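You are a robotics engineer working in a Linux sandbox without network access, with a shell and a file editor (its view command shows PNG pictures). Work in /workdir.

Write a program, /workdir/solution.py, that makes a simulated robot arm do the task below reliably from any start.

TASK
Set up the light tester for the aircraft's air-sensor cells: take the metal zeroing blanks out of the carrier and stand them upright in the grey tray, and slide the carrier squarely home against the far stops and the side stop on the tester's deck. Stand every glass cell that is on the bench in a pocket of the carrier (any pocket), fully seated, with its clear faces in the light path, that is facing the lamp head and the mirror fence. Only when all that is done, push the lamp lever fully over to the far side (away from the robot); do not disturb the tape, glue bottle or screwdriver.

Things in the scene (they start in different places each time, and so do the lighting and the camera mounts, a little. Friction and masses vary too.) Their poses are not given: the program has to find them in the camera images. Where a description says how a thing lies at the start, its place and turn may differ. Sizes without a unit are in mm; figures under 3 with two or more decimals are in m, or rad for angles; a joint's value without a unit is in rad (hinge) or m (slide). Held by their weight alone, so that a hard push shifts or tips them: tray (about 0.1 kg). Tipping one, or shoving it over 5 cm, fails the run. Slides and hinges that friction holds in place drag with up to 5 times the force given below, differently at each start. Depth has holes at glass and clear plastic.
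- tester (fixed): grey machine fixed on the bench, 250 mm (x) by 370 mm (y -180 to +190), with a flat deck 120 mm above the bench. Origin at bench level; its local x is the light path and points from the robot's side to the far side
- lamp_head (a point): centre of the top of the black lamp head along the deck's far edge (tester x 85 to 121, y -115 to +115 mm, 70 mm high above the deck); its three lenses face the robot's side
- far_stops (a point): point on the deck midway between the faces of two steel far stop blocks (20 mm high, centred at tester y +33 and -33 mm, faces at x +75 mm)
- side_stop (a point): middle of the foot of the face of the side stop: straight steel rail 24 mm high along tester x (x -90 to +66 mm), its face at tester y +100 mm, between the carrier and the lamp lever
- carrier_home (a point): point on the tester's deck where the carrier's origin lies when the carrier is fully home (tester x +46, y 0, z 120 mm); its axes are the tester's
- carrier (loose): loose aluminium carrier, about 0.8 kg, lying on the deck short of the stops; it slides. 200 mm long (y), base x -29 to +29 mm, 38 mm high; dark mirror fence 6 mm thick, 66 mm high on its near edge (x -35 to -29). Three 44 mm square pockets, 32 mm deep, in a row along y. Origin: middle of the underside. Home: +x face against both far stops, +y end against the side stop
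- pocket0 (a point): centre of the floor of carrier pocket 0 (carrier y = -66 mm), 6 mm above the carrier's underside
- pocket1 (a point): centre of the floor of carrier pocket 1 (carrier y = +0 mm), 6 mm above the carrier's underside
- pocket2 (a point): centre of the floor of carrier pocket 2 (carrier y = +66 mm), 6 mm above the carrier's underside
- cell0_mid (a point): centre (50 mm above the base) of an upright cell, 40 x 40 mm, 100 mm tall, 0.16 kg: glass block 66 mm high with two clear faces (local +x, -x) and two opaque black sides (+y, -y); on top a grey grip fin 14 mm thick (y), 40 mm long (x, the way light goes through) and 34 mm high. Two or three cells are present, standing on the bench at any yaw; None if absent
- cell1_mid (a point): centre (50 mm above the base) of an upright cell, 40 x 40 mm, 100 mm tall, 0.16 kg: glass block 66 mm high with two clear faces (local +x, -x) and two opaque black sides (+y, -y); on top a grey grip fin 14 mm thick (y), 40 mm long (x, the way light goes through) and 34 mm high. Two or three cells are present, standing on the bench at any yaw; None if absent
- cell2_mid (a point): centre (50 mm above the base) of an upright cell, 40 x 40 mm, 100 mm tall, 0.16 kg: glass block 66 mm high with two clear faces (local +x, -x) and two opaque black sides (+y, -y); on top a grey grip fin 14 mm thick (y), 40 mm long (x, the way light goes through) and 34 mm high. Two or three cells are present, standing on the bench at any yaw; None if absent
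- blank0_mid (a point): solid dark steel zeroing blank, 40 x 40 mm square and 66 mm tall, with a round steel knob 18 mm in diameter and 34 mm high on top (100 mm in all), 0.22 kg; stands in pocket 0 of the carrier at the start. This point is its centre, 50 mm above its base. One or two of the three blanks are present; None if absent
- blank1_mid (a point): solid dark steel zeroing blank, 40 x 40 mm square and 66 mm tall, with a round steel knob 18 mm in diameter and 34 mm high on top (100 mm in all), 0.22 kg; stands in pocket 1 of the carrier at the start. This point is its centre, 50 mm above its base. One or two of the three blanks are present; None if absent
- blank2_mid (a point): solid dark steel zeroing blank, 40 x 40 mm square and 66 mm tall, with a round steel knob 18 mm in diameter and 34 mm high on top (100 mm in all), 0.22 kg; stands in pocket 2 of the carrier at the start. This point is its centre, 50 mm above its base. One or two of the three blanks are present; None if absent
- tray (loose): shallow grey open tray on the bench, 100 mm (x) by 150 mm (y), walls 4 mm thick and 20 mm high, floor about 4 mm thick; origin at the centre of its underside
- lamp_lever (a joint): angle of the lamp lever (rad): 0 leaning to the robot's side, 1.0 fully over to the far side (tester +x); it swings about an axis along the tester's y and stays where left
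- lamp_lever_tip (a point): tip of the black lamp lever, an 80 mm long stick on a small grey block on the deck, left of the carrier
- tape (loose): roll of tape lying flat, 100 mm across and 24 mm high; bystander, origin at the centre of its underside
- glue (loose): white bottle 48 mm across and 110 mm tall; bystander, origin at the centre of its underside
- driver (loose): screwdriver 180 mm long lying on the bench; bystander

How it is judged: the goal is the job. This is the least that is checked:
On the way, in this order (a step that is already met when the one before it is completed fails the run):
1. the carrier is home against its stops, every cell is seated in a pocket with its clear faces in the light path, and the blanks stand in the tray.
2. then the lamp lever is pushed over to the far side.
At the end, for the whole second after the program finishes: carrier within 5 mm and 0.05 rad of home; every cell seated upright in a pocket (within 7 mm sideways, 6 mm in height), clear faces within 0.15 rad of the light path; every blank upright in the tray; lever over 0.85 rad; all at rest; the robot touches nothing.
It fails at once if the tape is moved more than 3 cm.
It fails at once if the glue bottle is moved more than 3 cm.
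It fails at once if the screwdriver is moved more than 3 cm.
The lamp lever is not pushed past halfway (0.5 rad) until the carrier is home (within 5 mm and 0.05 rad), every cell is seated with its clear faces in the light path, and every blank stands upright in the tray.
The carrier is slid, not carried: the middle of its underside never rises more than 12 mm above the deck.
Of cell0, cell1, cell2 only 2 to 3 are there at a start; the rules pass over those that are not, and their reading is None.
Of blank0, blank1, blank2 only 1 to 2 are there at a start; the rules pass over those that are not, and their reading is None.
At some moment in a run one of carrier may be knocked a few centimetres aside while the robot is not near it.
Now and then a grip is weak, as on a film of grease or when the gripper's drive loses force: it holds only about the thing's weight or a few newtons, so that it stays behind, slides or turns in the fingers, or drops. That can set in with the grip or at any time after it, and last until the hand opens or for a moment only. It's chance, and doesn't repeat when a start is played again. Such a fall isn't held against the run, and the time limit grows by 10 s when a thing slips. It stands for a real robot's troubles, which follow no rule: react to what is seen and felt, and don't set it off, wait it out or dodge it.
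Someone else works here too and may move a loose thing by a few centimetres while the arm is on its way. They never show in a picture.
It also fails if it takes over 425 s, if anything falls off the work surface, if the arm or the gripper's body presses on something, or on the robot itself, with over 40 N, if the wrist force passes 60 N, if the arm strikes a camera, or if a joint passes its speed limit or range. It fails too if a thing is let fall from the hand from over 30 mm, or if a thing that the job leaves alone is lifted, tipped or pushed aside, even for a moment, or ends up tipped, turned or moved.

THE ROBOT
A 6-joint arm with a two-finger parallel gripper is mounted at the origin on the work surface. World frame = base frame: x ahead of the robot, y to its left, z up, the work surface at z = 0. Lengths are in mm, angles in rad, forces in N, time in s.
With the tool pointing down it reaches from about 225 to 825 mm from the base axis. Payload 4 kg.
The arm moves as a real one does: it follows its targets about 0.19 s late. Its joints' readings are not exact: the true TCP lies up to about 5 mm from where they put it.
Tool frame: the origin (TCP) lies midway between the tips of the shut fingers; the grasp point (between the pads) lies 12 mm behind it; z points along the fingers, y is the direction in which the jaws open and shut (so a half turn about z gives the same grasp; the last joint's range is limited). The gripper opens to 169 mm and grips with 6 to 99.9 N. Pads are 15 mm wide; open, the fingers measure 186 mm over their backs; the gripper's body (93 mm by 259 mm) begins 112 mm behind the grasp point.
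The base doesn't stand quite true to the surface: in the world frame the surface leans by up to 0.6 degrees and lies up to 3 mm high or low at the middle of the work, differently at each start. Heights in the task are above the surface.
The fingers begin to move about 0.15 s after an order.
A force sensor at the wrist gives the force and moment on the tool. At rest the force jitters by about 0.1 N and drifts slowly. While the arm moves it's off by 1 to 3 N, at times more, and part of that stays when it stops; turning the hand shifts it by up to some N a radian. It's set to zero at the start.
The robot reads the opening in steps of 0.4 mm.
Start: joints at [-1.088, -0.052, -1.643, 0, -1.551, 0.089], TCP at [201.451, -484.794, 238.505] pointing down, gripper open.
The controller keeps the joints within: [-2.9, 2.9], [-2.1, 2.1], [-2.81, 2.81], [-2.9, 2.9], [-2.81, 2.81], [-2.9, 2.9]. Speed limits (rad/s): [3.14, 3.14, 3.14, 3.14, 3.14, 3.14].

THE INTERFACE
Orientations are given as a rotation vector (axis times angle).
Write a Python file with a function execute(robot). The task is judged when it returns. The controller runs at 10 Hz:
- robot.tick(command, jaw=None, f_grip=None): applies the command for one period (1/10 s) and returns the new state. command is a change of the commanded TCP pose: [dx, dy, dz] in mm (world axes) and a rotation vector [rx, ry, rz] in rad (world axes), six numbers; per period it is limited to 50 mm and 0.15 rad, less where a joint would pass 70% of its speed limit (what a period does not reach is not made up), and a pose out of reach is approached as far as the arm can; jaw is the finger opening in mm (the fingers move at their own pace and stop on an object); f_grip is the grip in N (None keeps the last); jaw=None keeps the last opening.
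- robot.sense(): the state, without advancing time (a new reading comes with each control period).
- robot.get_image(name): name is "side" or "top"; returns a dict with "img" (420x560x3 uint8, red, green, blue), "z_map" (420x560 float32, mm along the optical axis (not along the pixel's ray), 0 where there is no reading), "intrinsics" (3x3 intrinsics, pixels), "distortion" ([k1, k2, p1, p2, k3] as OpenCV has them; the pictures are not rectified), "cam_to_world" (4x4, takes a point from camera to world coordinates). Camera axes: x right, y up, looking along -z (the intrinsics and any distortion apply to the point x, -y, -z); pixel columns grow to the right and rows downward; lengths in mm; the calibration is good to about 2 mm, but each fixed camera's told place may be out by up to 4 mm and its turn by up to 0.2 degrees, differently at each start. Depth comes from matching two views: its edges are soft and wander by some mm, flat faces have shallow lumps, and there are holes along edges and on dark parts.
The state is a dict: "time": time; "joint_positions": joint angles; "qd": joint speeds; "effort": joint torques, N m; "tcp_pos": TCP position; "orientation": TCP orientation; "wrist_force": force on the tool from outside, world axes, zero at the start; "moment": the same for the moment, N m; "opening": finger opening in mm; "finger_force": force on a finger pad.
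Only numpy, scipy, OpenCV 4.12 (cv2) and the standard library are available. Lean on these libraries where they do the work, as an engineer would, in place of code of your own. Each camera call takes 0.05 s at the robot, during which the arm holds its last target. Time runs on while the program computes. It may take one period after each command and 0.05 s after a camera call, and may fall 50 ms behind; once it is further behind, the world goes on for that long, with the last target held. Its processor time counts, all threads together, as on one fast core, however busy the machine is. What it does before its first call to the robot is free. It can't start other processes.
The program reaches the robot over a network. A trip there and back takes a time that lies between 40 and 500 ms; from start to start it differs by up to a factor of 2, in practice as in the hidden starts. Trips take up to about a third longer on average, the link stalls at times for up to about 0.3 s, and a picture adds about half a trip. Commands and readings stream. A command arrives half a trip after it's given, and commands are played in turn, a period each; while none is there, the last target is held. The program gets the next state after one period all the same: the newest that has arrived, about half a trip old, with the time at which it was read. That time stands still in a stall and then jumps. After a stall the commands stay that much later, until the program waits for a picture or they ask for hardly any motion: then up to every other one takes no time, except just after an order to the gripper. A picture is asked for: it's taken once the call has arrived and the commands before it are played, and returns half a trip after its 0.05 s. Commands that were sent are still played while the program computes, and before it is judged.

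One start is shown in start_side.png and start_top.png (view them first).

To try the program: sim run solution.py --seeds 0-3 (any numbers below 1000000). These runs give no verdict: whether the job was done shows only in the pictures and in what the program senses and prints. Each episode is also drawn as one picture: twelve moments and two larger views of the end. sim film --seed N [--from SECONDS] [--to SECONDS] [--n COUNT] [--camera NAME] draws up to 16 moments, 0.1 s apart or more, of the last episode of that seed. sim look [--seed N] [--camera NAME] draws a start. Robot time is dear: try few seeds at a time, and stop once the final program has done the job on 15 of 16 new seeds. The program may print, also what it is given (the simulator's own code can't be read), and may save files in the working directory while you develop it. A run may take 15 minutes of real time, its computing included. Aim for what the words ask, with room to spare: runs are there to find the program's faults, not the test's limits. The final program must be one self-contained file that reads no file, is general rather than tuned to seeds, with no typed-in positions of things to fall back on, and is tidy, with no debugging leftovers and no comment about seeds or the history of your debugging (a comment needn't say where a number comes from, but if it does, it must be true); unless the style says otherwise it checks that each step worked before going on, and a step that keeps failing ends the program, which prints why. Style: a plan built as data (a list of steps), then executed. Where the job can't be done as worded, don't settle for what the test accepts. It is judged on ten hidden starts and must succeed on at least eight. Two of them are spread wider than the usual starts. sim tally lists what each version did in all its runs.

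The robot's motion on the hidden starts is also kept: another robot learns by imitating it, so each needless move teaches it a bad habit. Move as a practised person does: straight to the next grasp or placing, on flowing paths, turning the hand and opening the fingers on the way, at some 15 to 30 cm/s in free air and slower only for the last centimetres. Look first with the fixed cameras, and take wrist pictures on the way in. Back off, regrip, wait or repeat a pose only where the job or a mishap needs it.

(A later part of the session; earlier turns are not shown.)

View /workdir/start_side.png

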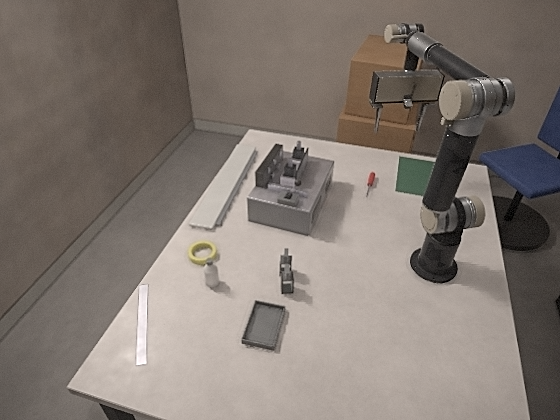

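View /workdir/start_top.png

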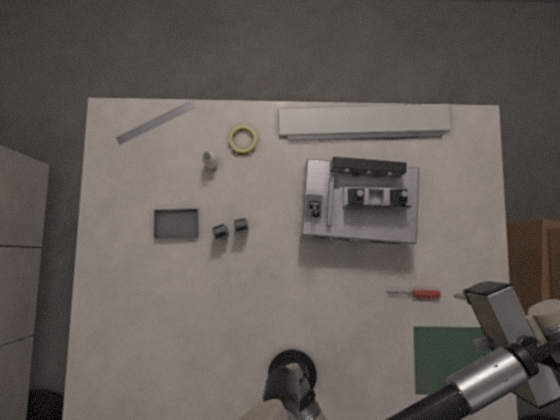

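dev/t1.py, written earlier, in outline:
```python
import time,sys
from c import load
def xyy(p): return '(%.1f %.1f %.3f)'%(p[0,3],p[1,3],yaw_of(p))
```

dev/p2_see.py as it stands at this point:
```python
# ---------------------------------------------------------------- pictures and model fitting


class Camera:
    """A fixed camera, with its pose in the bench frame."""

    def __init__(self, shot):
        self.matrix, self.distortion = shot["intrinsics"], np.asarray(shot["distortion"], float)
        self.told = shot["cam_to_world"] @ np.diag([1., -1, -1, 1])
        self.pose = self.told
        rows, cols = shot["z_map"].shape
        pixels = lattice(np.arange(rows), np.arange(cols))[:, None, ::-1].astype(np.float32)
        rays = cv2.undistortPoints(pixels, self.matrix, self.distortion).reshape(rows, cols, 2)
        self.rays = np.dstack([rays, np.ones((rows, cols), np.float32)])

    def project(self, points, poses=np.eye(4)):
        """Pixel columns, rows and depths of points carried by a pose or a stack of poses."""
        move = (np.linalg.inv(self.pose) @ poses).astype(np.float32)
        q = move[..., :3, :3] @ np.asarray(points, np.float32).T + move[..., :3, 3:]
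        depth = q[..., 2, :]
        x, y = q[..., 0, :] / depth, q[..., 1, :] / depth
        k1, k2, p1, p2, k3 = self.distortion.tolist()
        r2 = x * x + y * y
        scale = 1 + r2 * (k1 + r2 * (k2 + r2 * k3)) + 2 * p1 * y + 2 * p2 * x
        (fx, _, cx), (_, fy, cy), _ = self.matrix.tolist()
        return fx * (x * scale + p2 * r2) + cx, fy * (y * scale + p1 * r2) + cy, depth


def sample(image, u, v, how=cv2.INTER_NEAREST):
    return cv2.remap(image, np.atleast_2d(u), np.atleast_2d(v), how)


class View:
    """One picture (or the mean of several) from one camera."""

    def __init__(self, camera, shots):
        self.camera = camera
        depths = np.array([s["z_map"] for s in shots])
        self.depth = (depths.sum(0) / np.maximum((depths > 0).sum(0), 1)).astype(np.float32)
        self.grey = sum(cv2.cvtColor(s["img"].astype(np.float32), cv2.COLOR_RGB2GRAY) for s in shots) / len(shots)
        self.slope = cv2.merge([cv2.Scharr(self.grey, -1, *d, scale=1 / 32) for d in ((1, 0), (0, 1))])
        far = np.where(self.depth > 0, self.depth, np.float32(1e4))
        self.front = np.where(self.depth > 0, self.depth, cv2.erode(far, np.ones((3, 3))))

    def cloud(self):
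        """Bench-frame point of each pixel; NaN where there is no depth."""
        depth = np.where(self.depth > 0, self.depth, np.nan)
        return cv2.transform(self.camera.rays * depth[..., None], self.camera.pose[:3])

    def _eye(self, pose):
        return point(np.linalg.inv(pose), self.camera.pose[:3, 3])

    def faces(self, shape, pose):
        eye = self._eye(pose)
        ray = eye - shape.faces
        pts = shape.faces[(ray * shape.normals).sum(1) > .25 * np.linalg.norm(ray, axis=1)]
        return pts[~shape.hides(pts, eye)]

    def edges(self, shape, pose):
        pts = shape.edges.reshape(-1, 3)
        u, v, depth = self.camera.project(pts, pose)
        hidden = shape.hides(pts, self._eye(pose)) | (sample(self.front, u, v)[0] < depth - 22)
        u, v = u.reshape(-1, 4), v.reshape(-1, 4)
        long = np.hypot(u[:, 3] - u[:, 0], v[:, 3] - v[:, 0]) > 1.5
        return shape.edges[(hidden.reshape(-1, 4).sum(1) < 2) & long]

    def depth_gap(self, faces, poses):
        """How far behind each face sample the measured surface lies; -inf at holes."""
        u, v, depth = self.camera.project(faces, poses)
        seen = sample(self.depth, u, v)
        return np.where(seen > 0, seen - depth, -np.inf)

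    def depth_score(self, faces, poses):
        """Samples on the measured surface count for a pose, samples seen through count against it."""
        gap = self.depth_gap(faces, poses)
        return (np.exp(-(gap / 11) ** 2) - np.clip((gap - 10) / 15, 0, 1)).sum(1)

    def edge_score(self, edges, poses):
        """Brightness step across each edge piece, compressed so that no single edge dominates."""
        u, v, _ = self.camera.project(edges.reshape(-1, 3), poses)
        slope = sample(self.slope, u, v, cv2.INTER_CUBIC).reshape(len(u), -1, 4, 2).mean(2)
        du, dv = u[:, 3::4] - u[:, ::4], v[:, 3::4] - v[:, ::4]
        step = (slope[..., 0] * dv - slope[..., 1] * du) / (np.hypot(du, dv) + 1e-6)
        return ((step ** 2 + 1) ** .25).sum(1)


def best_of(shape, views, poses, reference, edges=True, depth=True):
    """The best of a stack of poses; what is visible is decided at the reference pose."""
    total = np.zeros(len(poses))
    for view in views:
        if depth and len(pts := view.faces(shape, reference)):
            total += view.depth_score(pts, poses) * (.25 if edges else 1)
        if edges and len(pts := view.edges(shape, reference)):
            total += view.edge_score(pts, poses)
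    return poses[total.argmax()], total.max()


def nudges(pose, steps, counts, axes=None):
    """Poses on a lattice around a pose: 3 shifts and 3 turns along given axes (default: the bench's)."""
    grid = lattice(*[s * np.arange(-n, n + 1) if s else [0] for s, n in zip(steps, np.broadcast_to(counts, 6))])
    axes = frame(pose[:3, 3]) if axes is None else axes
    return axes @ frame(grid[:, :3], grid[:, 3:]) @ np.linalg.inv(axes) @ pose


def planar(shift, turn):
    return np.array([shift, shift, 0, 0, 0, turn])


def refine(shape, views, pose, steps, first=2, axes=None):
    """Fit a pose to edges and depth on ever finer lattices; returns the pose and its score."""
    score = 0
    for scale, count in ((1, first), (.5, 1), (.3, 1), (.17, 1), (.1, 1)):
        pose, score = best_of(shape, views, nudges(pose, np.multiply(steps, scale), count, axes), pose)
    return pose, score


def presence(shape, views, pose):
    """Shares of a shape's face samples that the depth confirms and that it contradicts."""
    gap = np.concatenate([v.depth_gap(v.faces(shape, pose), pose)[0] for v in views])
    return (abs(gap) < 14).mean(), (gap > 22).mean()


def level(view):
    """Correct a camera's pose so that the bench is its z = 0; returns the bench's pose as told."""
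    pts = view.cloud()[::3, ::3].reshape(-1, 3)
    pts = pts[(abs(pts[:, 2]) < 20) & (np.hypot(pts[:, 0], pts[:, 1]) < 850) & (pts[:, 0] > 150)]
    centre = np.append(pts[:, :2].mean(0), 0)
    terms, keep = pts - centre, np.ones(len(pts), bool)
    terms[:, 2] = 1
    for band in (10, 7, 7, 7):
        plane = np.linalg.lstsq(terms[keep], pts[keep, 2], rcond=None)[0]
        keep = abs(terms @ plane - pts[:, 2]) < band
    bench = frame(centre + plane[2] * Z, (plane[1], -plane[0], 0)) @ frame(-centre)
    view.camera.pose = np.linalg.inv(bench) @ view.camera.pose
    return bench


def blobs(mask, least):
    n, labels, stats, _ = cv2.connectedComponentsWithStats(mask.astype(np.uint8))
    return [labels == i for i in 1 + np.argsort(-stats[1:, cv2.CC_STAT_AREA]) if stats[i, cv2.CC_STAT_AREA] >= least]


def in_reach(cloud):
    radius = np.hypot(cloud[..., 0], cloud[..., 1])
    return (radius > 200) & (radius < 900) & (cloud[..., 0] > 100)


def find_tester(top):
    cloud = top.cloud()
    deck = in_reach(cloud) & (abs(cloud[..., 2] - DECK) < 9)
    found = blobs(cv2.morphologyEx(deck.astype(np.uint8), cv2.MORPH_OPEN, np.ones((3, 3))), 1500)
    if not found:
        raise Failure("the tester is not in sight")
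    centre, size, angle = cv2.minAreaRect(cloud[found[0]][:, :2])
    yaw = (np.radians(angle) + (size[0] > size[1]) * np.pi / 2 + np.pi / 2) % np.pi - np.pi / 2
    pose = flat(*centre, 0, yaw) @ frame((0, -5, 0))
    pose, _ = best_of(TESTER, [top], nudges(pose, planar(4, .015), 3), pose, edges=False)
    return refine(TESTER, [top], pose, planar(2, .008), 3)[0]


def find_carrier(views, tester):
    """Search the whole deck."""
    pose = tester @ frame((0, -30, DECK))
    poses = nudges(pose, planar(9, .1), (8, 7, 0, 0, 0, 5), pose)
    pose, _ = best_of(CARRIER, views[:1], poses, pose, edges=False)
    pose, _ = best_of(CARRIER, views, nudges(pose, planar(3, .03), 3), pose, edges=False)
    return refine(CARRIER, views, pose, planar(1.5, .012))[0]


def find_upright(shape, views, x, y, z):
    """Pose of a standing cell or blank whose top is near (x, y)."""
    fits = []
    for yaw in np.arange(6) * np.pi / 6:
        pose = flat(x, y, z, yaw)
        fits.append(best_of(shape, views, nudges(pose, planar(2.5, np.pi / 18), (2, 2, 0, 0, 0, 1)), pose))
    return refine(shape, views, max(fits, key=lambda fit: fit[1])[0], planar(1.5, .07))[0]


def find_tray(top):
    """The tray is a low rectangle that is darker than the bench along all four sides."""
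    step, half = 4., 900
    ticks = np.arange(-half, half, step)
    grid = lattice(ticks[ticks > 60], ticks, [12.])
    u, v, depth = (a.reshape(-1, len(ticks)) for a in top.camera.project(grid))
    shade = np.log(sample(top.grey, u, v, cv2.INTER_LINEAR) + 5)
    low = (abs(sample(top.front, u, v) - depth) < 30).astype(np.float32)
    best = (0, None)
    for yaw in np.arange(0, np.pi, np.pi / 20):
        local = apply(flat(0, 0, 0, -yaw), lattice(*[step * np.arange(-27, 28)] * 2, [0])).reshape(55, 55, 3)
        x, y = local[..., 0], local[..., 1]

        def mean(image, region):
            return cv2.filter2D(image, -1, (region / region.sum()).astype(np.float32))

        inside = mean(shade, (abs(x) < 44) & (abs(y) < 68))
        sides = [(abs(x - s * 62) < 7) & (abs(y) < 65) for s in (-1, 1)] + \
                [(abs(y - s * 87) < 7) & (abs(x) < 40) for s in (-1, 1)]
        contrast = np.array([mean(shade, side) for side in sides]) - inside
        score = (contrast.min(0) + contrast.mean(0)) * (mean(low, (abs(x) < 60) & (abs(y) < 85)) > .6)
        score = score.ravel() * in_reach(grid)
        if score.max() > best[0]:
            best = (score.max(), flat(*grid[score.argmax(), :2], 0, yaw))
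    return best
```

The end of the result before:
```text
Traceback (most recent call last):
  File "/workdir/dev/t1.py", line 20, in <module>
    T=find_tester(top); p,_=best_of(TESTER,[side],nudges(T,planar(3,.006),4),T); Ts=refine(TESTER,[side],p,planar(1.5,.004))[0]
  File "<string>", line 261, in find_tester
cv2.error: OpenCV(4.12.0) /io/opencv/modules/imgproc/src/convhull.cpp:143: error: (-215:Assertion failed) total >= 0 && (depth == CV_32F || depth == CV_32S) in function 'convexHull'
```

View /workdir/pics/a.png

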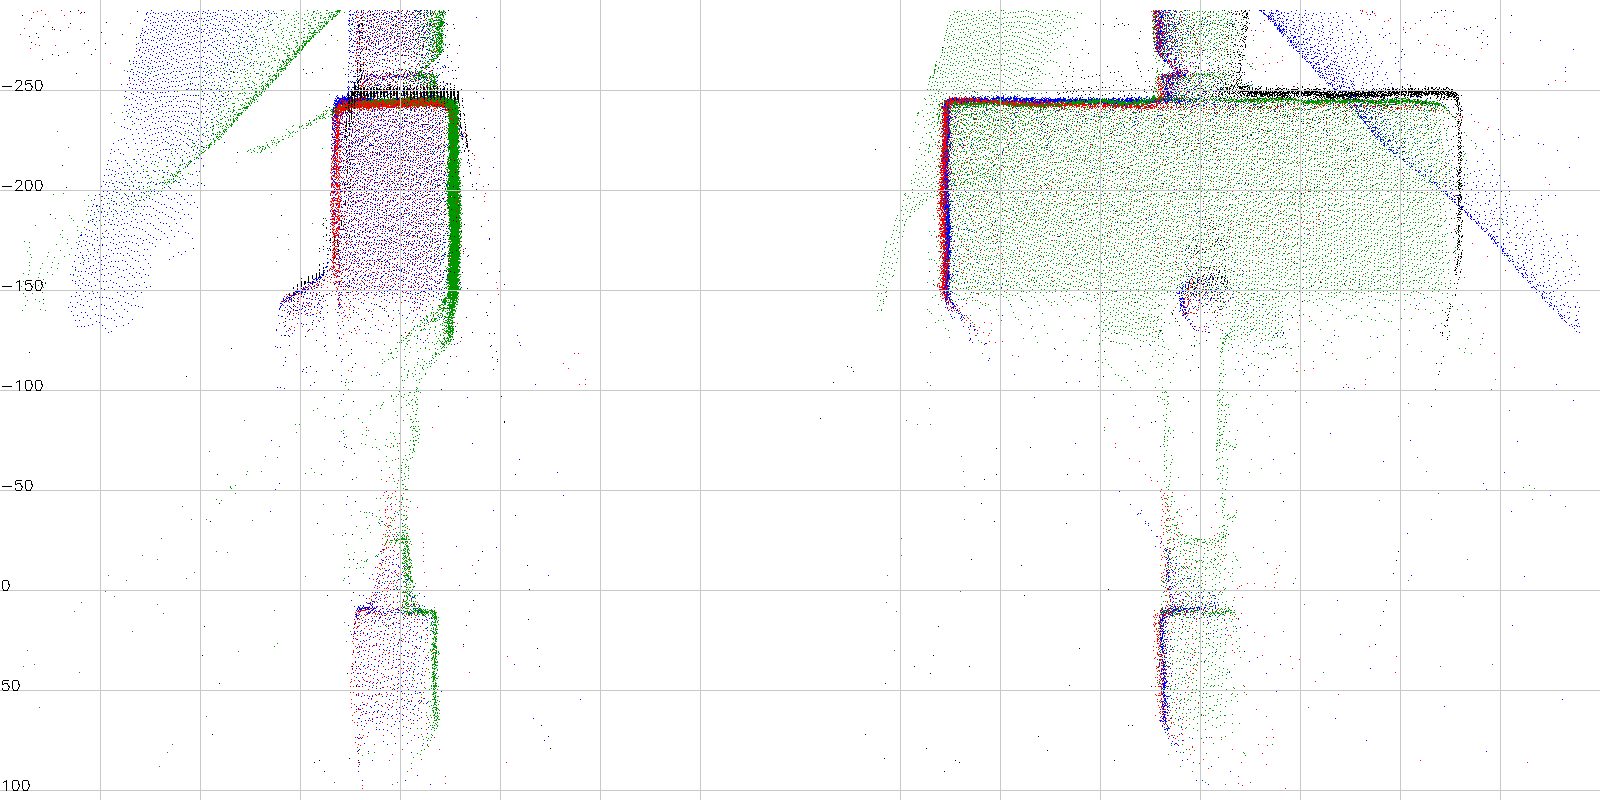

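```bash
cd /workdir/dev; sed -i 's/self.rays = np.dstack(\[rays, np.ones((rows, cols), np.float32)\])/self.rays = np.dstack([rays, np.ones((rows, cols))]).astype(np.float32)/; s/cv2.minAreaRect(cloud\[found\[0\]\]\[:, :2\])/cv2.minAreaRect(cloud[found[0]][:, :2].copy())/; s/found = blobs(cv2.morphologyEx(deck.astype(np.uint8), cv2.MORPH_OPEN, np.ones((3, 3))), 1500)/found = blobs(cv2.morphologyEx(deck.astype(np.uint8), cv2.MORPH_OPEN, np.ones((3, 3))), 1500)/' p2_see.py; python3 t1.py
```

```text
0 (500.4 -88.9 -0.193) side (-5.0 -3.7 0.000) C (13.3 -29.7 0.079) ['(0.1 0.6 0.001)', '(1.6 0.9 -0.027)'] tray 0.68 (325.7 -637.6 0.182) [0.07  0.048 0.032 0.734]
     (627.6 184.4 1.019) 54 ['(-2.4 1.3 -0.049)', '(0.2 -1.1 0.020)'] [0.644 0.051] grey 0.55 0.024
     (723.3 326.6 2.268) 49 ['(0.1 3.7 -0.125)', '(-1.9 -0.2 -0.017)'] [0.783 0.032] grey 1.04 0.022
     (413.5 177.6 2.534) 48 ['(-1.2 0.1 -0.040)', '(1.6 -2.8 0.088)'] [0.674 0.088] grey 0.53 0.019
     (472.8 433.2 1.077) 46 ['(0.6 -1.3 0.045)', '(0.4 0.5 -0.015)'] [0.656 0.052] grey 0.51 0.02
     blanks  [0.    1.    0.806 0.028 0.861 0.056]
1 (515.9 -41.2 0.035) side (-5.6 3.5 0.004) C (-8.5 -41.5 -0.110) ['(-3.8 -2.1 0.013)', '(0.1 1.6 0.002)'] tray 0.72 (580.9 258.7 0.930) [0.066 0.042 0.03  0.717]
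     (733.8 332.5 2.157) 56 ['(-0.8 2.3 -0.120)', '(-1.6 -3.1 0.153)'] [0.764 0.041] grey 0.89 0.019
     (395.6 212.4 1.960) 53 ['(-0.1 4.7 0.053)', '(-0.6 -0.9 0.045)'] [0.464 0.08 ] grey 0.45 0.018
     (640.4 256.8 0.338) 52 ['(-3.7 2.8 0.012)', '(0.2 -0.8 0.014)'] [0.8   0.055] grey 0.44 0.018
     (564.7 303.1 1.796) 44 ['(0.5 3.4 0.040)', '(0.1 -0.6 0.012)'] [0.579 0.045] grey 0.48 0.018
     blanks  [0.833 0.028 0.    1.    0.    0.974]
2 (582.4 -219.1 -0.174) side (0.7 0.1 0.013) C (8.6 -32.4 -0.111) ['(-2.2 -1.2 -0.031)', '(1.5 -0.3 -0.020)'] tray 0.81 (372.1 376.1 0.004) [0.055 0.045 0.031 0.753]
     (778.1 301.3 2.157) 62 ['(0.3 1.3 -0.090)', '(0.2 -1.8 0.096)'] [0.841 0.027] grey 0.99 0.02
     (609.1 230.9 1.530) 56 ['(-0.8 3.4 0.047)', '(-0.2 -0.4 -0.129)'] [0.582 0.045] grey 0.48 0.023
     (561.5 378.5 1.641) 48 ['(-4.0 4.9 0.096)', '(-0.1 -0.2 -0.004)'] [0.538 0.083] grey 0.47 0.017
     blanks  [0.806 0.097 0.    0.941 0.    1.   ]
3 (596.7 -131.6 -0.159) side (4.2 5.3 -0.006) C (6.6 -42.7 -0.120) ['(-1.3 -0.1 0.008)', '(3.5 -3.6 0.026)'] tray 1.00 (499.9 237.0 0.026) [0.057 0.051 0.034 0.769]
     (708.7 313.7 2.229) 62 ['(-2.9 -2.5 -0.140)', '(2.4 -0.4 -0.055)'] [0.806 0.06 ] grey 0.79 0.019
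     (425.2 81.3 1.338) 28 ['(2.1 -0.9 0.000)', '(-1.6 0.3 0.010)'] [0.668 0.036] grey 0.47 0.018
     (686.8 194.1 0.647) 26 ['(3.1 -0.7 0.018)', '(-0.3 -0.1 0.009)'] [0.715 0.07 ] grey 0.38 0.019
     blanks  [0.    1.    0.    0.939 0.824 0.059]
4 (547.3 -205.8 0.186) side (1.2 -2.9 -0.009) C (-1.3 -42.5 -0.032) ['(0.9 1.1 -0.000)', '(-0.6 -3.7 0.003)'] tray 0.82 (316.4 390.7 3.024) [0.055 0.041 0.037 0.716]
     (699.2 326.1 2.341) 57 ['(-1.2 -4.9 -0.090)', '(-1.9 2.2 -0.053)'] [0.745 0.102] grey 0.89 0.018
     (532.9 122.8 1.168) 43 ['(2.0 0.5 0.050)', '(-0.6 -0.3 -0.061)'] [0.691 0.065] grey 0.42 0.019
     (644.4 273.9 0.593) 37 ['(4.3 0.2 -0.076)', '(-0.7 -1.0 0.059)'] [0.652 0.112] grey 0.44 0.018
     (512.9 402.1 1.347) 37 ['(4.7 -2.9 -0.064)', '(-0.3 0.5 -0.007)'] [0.516 0.115] grey 0.48 0.019
     blanks  [0.761 0.037 0.    1.    0.    1.   ]
5 (558.1 -236.8 -0.053) side (-1.0 5.0 0.003) C (17.4 -35.3 -0.052) ['(0.7 0.1 0.009)', '(-0.2 -0.0 -0.004)'] tray 0.82 (377.0 443.2 -0.060) [0.065 0.049 0.034 0.735]
     (727.8 343.5 2.236) 61 ['(3.0 3.5 0.099)', '(2.0 -0.8 -0.075)'] [0.683 0.028] grey 0.80 0.021
     (542.3 226.3 -0.182) 50 ['(-3.2 -3.5 -0.070)', '(0.8 -0.1 0.038)'] [0.633 0.116] grey 0.41 0.02
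     (492.2 377.1 0.975) 46 ['(-3.7 2.6 0.045)', '(-0.6 -1.0 0.143)'] [0.588 0.079] grey 0.40 0.02
     (353.9 297.3 0.382) 46 ['(-4.6 1.0 0.005)', '(-0.5 -1.3 0.110)'] [0.889 0.035] grey 0.41 0.019
     blanks  [0.615 0.028 0.806 0.    0.    1.   ]
6 (536.9 -130.5 -0.087) side (2.2 4.9 0.004) C (-7.9 -43.7 -0.126) ['(-0.9 0.8 -0.014)', '(-1.3 3.7 0.012)'] tray 0.91 (498.9 246.1 0.088) [0.058 0.051 0.031 0.728]
     (731.3 332.0 1.836) 51 ['(0.0 -0.0 -0.009)', '(1.1 2.4 0.021)'] [0.833 0.051] grey 0.97 0.019
     (547.5 422.5 2.352) 44 ['(-1.6 -1.6 0.025)', '(2.2 -0.1 -0.012)'] [0.716 0.047] grey 0.55 0.018
     (352.1 256.1 1.033) 41 ['(-4.3 -0.1 -0.081)', '(0.3 -0.1 0.009)'] [0.688 0.078] grey 0.51 0.02
     blanks  [0.861 0.028 0.75  0.028 0.    1.   ]
7 (524.5 -112.5 -0.119) side (0.3 3.6 0.019) C (-0.9 -31.5 0.084) ['(-0.6 3.7 0.022)', '(-0.1 1.7 -0.003)'] tray 0.90 (412.1 235.6 2.994) [0.049 0.044 0.027 0.744]
     (438.8 449.0 0.200) 64 ['(-2.7 1.0 -0.153)', '(1.1 4.0 -0.053)'] [0.41  0.166] grey 0.55 0.02
     (733.6 297.0 0.063) 53 ['(-3.7 0.7 0.132)', '(0.8 0.7 -0.040)'] [0.58  0.178] grey 0.82 0.021
     (665.7 219.9 2.471) 48 ['(0.3 2.5 0.118)', '(-2.9 -0.4 0.041)'] [0.634 0.107] grey 0.53 0.019
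     (531.8 292.2 0.389) 39 ['(-2.1 2.0 0.154)', '(4.1 -2.1 0.154)'] [0.703 0.152] grey 0.39 0.018
     blanks  [0.778 0.028 0.    1.    0.75  0.   ]
8 (495.9 -125.4 0.129) side (-2.5 -7.2 -0.010) C (13.8 -43.3 -0.050) ['(0.8 0.9 -0.010)', '(-0.0 -0.3 0.001)'] tray 0.81 (418.7 224.6 -0.002) [0.058 0.042 0.037 0.756]
     (754.1 354.5 2.240) 57 ['(-2.5 -1.9 0.154)', '(0.3 0.1 -0.008)'] [0.732 0.1  ] grey 0.76 0.021
     (632.1 124.0 2.029) 53 ['(0.5 -0.7 0.018)', '(-0.3 0.3 -0.020)'] [0.496 0.081] grey 0.46 0.019
     (556.0 240.9 1.082) 44 ['(-1.3 -1.8 -0.011)', '(-0.1 1.8 0.135)'] [0.588 0.036] grey 0.46 0.02
     blanks  [0.    1.    0.75  0.056 0.889 0.056]
9 (620.6 -145.1 0.105) side (-2.0 9.5 0.009) C (10.1 -29.4 0.126) ['(0.2 0.9 -0.001)', '(-0.1 -3.2 0.003)'] tray 0.59 (441.0 332.0 3.030) [0.05  0.04  0.026 0.709]
     (581.2 213.3 0.338) 45 ['(-2.3 2.9 -0.041)', '(-0.2 -0.7 -0.025)'] [0.82  0.067] grey 0.50 0.018
     (739.5 319.0 2.229) 43 ['(1.9 2.5 -0.088)', '(-0.8 0.2 0.057)'] [0.811 0.092] grey 1.00 0.019
     (591.8 374.9 0.200) 41 ['(-1.5 2.6 -0.094)', '(0.1 -0.4 -0.012)'] [0.826 0.049] grey 0.62 0.018
     blanks  [0.738 0.    0.    1.    0.    1.   ]
10 (533.3 -87.1 -0.177) side (6.8 2.9 -0.006) C (-5.4 -28.6 -0.130) ['(-0.8 0.4 0.004)', '(-0.2 -0.3 0.005)'] tray 0.93 (332.1 421.1 3.057) [0.054 0.046 0.031 0.76 ]
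     (712.0 348.2 2.229) 49 ['(-5.8 -1.4 -0.135)', '(0.4 0.1 -0.066)'] [0.716 0.078] grey 0.77 0.018
     (527.9 430.2 0.005) 48 ['(2.3 3.0 -0.005)', '(-0.5 -1.3 -0.036)'] [0.787 0.07 ] grey 0.44 0.018
     (526.2 245.7 2.362) 40 ['(-2.1 -1.8 0.035)', '(0.0 0.0 -0.000)'] [0.789 0.037] grey 0.48 0.018
     (411.3 190.7 -0.063) 36 ['(0.3 0.6 -0.045)', '(0.0 0.0 -0.005)'] [0.882 0.028] grey 0.41 0.018
     blanks  [0.    1.    0.    0.972 0.718 0.026]
11 (512.4 -76.9 -0.142) side (1.1 1.5 0.002) C (5.0 -51.6 0.106) ['(1.6 0.2 -0.002)', '(-0.7 -0.8 -0.006)'] tray 0.79 (308.4 -643.6 0.190) [0.068 0.048 0.033 0.783]
     (711.9 354.2 2.294) 71 ['(1.2 3.3 0.102)', '(-0.2 -0.0 0.017)'] [0.838 0.009] grey 0.99 0.019
     (413.5 273.9 2.623) 42 ['(-5.7 1.0 0.040)', '(0.5 -1.0 0.040)'] [0.665 0.047] grey 0.60 0.019
     (495.9 213.4 0.573) 40 ['(-3.6 0.0 0.055)', '(1.4 3.2 0.020)'] [0.813 0.013] grey 0.66 0.02
     blanks  [1.    0.    0.    1.    0.778 0.056]
[-56.335 156.755 219.408] [219.935 228.547 233.295]
```

View /workdir/pics/a.png

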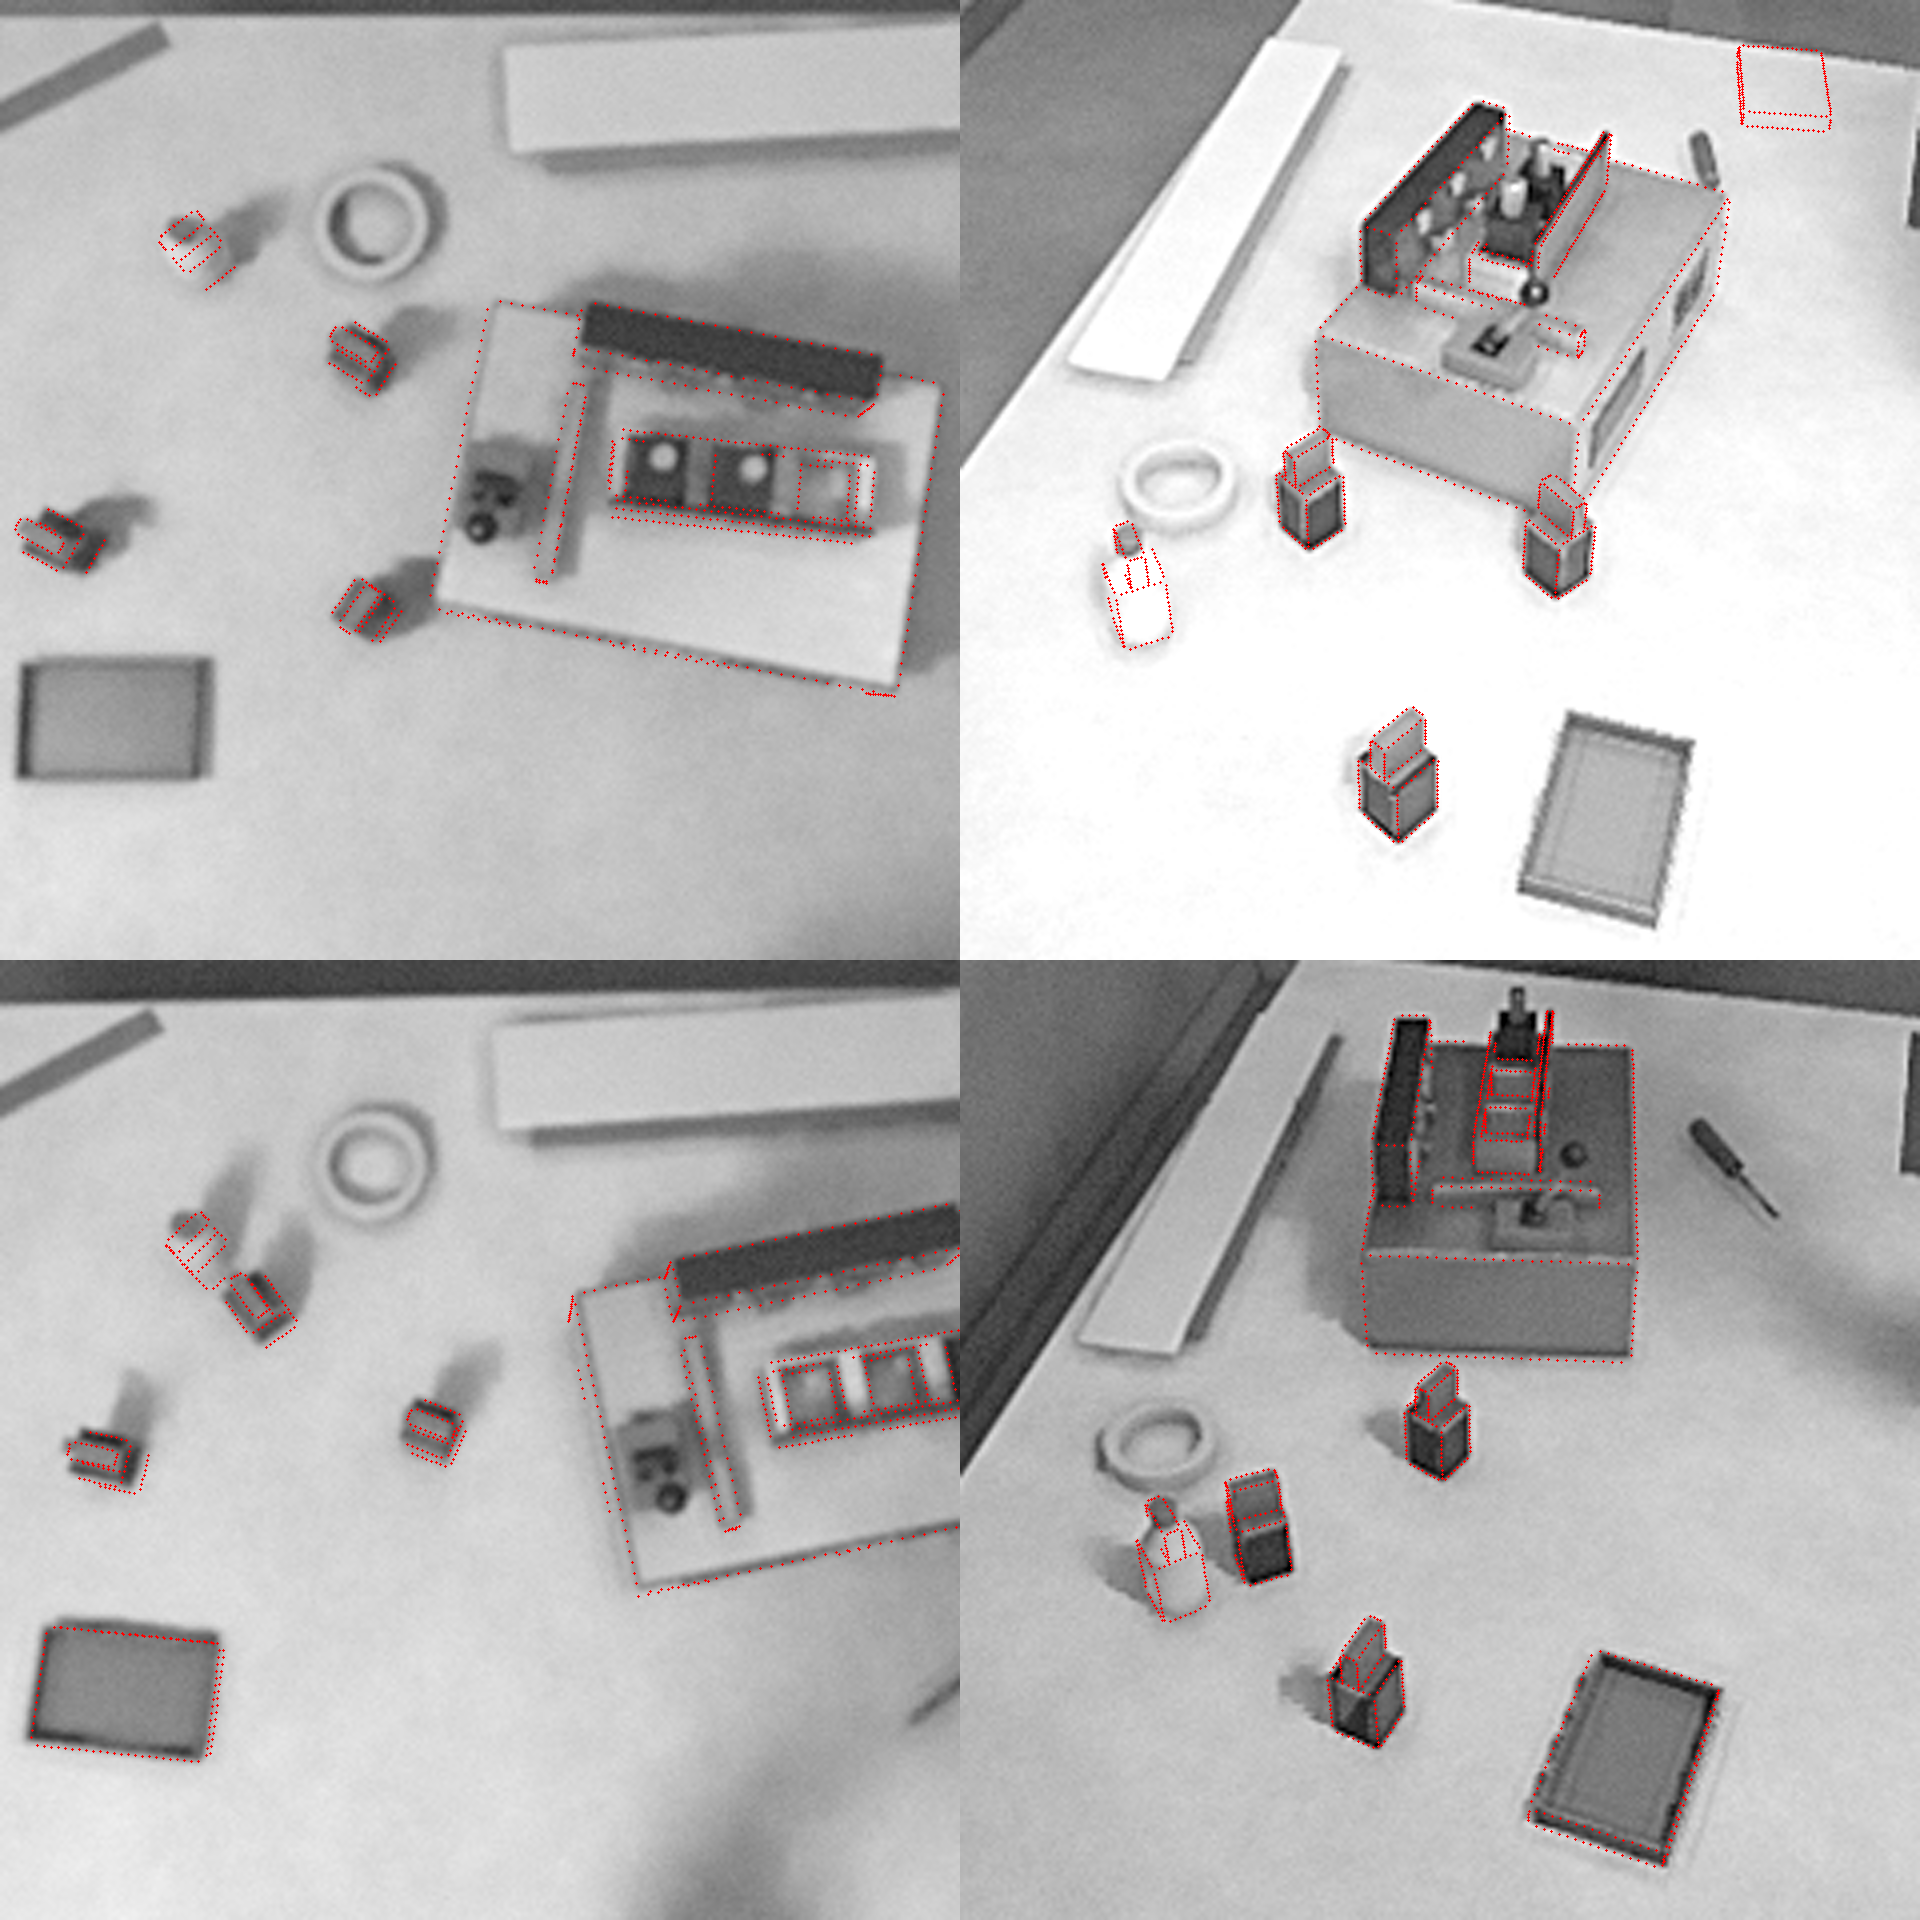

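```bash
cd /workdir/dev; cat > t2.py <<'E'
from t1 import *
import t1
I=np.linalg.inv
def mk(kappa,power):
    def edge_score(self, edges, poses):
        if not hasattr(self,'s3'):
            self.s3=cv2.merge([self.slope[...,0],self.slope[...,1],cv2.Laplacian(cv2.GaussianBlur(self.grey,(0,0),.7),-1)])
        u, v, _ = self.camera.project(edges.reshape(-1, 3), poses)
        slope = sample(self.s3, u, v, cv2.INTER_CUBIC).reshape(len(u), -1, 4, 3).mean(2)
        du, dv = u[:, 3::4] - u[:, ::4], v[:, 3::4] - v[:, ::4]
        step = (slope[..., 0] * dv - slope[..., 1] * du) / (np.hypot(du, dv) + 1e-6)
        return ((step ** 2 +(kappa*slope[...,2])**2+ 1) ** (power/2)).sum(1)*10**(.5-power)
    View.edge_score=edge_score
D=[load(k) for k in range(12)]
VV=[]
for d in D:
    top=View(Camera(d['top'][0]),d['top'][:1]); side=View(Camera(d['side'][0]),d['side'][:1]); level(top);level(side); VV.append((top,side,side.camera.pose))
full=TESTER.edges.copy()
for lamp in(0,1):
 for kappa,power in((0,.5),(0,1),(.7,.5),(.7,1),(1.1,1),(.7,1.5),(0,1.5)):
  mk(kappa,power); TESTER.edges=full[full[:,:,2].max(1)>150] if lamp else full; R=[];RC=[];RK=[]
  for top,side,sp in VV:
    side.camera.pose=sp; V=[top,side]
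    T=find_tester(top); p,_=best_of(TESTER,[side],nudges(T,planar(3,.006),4),T); Ts=refine(TESTER,[side],p,planar(1.5,.004))[0]
    side.camera.pose=T@np.linalg.inv(Ts)@side.camera.pose; R.append(yaw_of(I(T)@Ts))
    f=lambda M:(M[0,3],M[1,3],yaw_of(M))
    C=find_carrier(V,T); a,b=[refine(CARRIER,[v],C,planar(1.5,.01))[0] for v in V]; RK.append(f(I(a)@b))
    P=top.cloud(); L=cv2.transform(P,I(T)[:3]); m=in_reach(P)&(abs(P[...,2]-100)<16)&~((abs(L[...,0])<145)&(abs(L[...,1]-5)<200))
    for b in blobs(m,10):
        c=P[b].mean(0)
        if np.hypot(c[0]-735,c[1]-330)<50: continue
        p=find_upright(CELL,V,c[0],c[1],0); a,b=[refine(CELL,[v],p,planar(1.5,.05))[0] for v in V]; RC.append((*(b-a)[:2,3],yaw_of(I(a)@b),*(b[:2,3]-c[:2])))
  print(lamp,kappa,power,'yaw %.4f %.4f'%(np.mean(R),np.std(R)),'carrier',np.mean(RK,0),np.std(RK,0),'cell',np.mean(RC,0),np.std(RC,0))
E
python3 t2.py
```

```text
0 0 0.5 yaw 0.0019 0.0084 carrier [ 0.707 -0.807 -0.   ] [2.18  2.489 0.016] cell [1.073 0.237 0.015 1.624 2.364] [3.462 2.76  0.079 4.809 3.433]
0 0 1 yaw 0.0018 0.0101 carrier [ 1.285 -1.186  0.003] [2.292 3.174 0.017] cell [ 1.366 -0.676  0.011  1.877  1.55 ] [3.517 2.654 0.054 4.578 3.835]
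0 0.7 0.5 yaw 0.0028 0.0093 carrier [ 1.485 -0.539  0.001] [1.852 2.764 0.015] cell [ 1.406  1.362 -0.03   2.084  3.01 ] [3.172 2.388 0.072 4.75  2.811]
0 0.7 1 yaw 0.0025 0.0098 carrier [ 1.367 -0.803  0.008] [2.276 2.433 0.013] cell [ 1.591  0.654 -0.009  2.027  2.844] [3.332 2.399 0.073 4.377 3.33 ]
0 1.1 1 yaw 0.0049 0.0098 carrier [3.255 0.08  0.011] [1.711 1.747 0.016] cell [ 1.936  0.996 -0.017  3.241  3.252] [3.469 2.647 0.068 4.757 2.681]
0 0.7 1.5 yaw 0.0029 0.0100 carrier [ 1.641 -1.545  0.005] [2.035 1.85  0.013] cell [ 1.553 -0.02  -0.022  2.189  2.448] [3.44  2.699 0.066 4.207 3.859]
0 0 1.5 yaw 0.0008 0.0112 carrier [ 1.157 -0.252  0.006] [2.102 2.786 0.011] cell [ 0.877 -1.354 -0.005  1.502  1.38 ] [2.971 2.732 0.064 4.165 4.425]
1 0 0.5 yaw 0.0055 0.0087 carrier [ 0.754 -1.336  0.002] [2.497 2.376 0.017] cell [ 2.496 -0.899 -0.011  3.609  1.076] [2.808 2.516 0.065 4.305 2.467]
1 0 1 yaw 0.0069 0.0063 carrier [ 1.35  -1.707  0.001] [1.961 2.797 0.012] cell [ 3.12  -2.648 -0.021  4.164 -0.768] [2.21  2.543 0.063 3.625 2.957]
1 0.7 0.5 yaw 0.0070 0.0076 carrier [ 1.277 -2.218 -0.   ] [2.23  2.569 0.014] cell [ 2.694 -0.184  0.008  3.465  1.604] [2.804 2.461 0.068 4.276 2.522]
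1 0.7 1 yaw 0.0086 0.0078 carrier [ 1.707 -2.841  0.001] [2.022 2.621 0.011] cell [ 2.962 -1.862 -0.021  4.509  0.332] [2.64  2.682 0.074 4.337 2.663]
1 1.1 1 yaw 0.0131 0.0094 carrier [ 2.507 -1.639  0.002] [2.295 2.377 0.021] cell [ 3.407 -0.591 -0.02   4.508  1.763] [3.272 3.486 0.09  3.861 3.304]
1 0.7 1.5 yaw 0.0076 0.0074 carrier [ 1.581 -2.761  0.003] [1.92  3.913 0.015] cell [ 2.843 -2.442 -0.017  4.184 -0.703] [2.594 2.856 0.065 3.815 2.931]
1 0 1.5 yaw 0.0057 0.0063 carrier [ 1.129 -1.268  0.005] [1.551 3.318 0.012] cell [ 2.11  -1.695 -0.023  3.706 -0.939] [2.772 3.017 0.049 3.701 3.879]
```

```bash
cd /workdir/dev; cat > t3.py <<'E'
from t1 import *
I=np.linalg.inv
def line(v,T,a,b,n,rng=14,pol=0):
    a,b,n=map(np.array,(a,b,n)); t=np.linspace(0,1,60); s=np.arange(-rng,rng,.2)
    P=a+t[:,None,None]*(b-a)+s[None,:,None]*n
    u,vv,_=v.camera.project(P.reshape(-1,3),T); g=sample(v.grey,u.reshape(60,-1),vv.reshape(60,-1),cv2.INTER_CUBIC)
    g=cv2.GaussianBlur(g,(0,0),sigmaX=4,sigmaY=2); d=np.gradient(g,axis=1)*pol; o=s[d.argmax(1)]
    from scipy.stats import theilslopes
    w=theilslopes(o,(t-.5)*np.linalg.norm(b-a)); return np.array([np.median(o),w[0]*1000])
for k in range(12):
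    d=load(k); top=View(Camera(d['top'][0]),d['top'][:4]); side=View(Camera(d['side'][0]),d['side'][:4]); bt,bs=level(top),level(side)
    T=find_tester(top)
    print(k,'plane diff',(bt-bs)[2,:2]*1000,(point(bt,[500,0,0])-point(bs,[500,0,0]))[2].round(1),'bench',[line(v,np.eye(4),(950,-100,0),(950,600,0),(1,0,0),60,-1) for v in(top,side)],
      'lampfar',[line(v,T,(121,-105,190),(121,105,190),(1,0,0),pol=1) for v in(top,side)],'near',line(top,T,(85,-105,190),(85,105,190),(1,0,0),pol=-1),'ends',line(top,T,(90,115,190),(116,115,190),(0,1,0),pol=1)[0].round(1),line(top,T,(90,-115,190),(116,-115,190),(0,1,0),pol=-1)[0].round(1))
E
python3 t3.py | sed 's/array//g'
```

```text
0 plane diff [1.939 1.062] 7.1 bench [([2.6, 0. ]), ([-3.8,  0. ])] lampfar [([0.6, 0. ]), ([-6.,  0.])] near [1.4  4.83] ends -3.4 -0.4
1 plane diff [-1.673  4.006] -3.3 bench [([ 0.2  , -0.318]), ([-3.   ,  1.532])] lampfar [([-4.   , 12.348]), ([-7.   ,  7.841])] near [-3.     4.816] ends -2.4 0.6
2 plane diff [-1.505  0.476] -3.5 bench [([8.4, 0. ]), ([ 7.   , -2.248])] lampfar [([-0.4  , -6.811]), ([-1.6  , -8.645])] near [  1.   -10.06] ends -1.0 0.5
3 plane diff [-1.582 -0.366] 6.8 bench [([-5.   ,  2.554]), ([-2.   , -0.887])] lampfar [([-1.8  , 17.027]), ([1.8  , 8.429])] near [3.8   5.864] ends 0.1 3.0
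4 plane diff [-1.323  5.756] -6.0 bench [([-2.4,  0. ]), ([-5.,  0.])] lampfar [([0.7  , 2.161]), ([-1.4  ,  8.645])] near [1.8   1.441] ends -0.6 1.5
5 plane diff [-2.629 -2.051] -4.4 bench [([-2.4  , -1.983]), ([-3.   ,  0.963])] lampfar [([ 1.4  , 12.041]), ([-1.5  , 14.048])] near [-0.4   -4.014] ends 0.8 3.7
6 plane diff [-2.08   0.812] 2.0 bench [([-3.8  ,  4.495]), ([-4.2  , -0.482])] lampfar [([-0.7,  0. ]), ([-1.2,  0. ])] near [1.   2.81] ends -1.6 1.2
7 plane diff [0.138 0.622] -1.7 bench [([-1.8  , -1.297]), ([-0.6  , -2.593])] lampfar [([-2.   , -9.365]), ([ -0.6  , -10.876])] near [-1.4   -7.204] ends -1.2 1.2
8 plane diff [0.047 4.157] 0.2 bench [([2.   , 1.873]), ([-1.2  ,  1.547])] lampfar [([-0.1  , 19.545]), ([-4.3  , 19.667])] near [ 0.2   14.048] ends -0.4 1.6
9 plane diff [ 3.066 -2.789] 3.4 bench [([5.2  , 0.733]), ([-2.3  , -3.831])] lampfar [([-1.2  , -7.804]), ([ 3.3 , 56.19])] near [0.4 0. ] ends -1.3 1.0
10 plane diff [-2.885 -0.776] -2.8 bench [([-4.8  , -0.674]), ([ 0.8  , -1.686])] lampfar [([ 0.6  , 15.608]), ([ 6.2  , 12.487])] near [ -1.3   -14.424] ends -2.0 -0.9
11 plane diff [2.493 0.48 ] 12.9 bench [([-3.1  ,  2.593]), ([-0.8  , -0.648])] lampfar [([-0.1,  0. ]), ([-0.1  ,  1.873])] near [1.6 0. ] ends -1.6 1.7
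```

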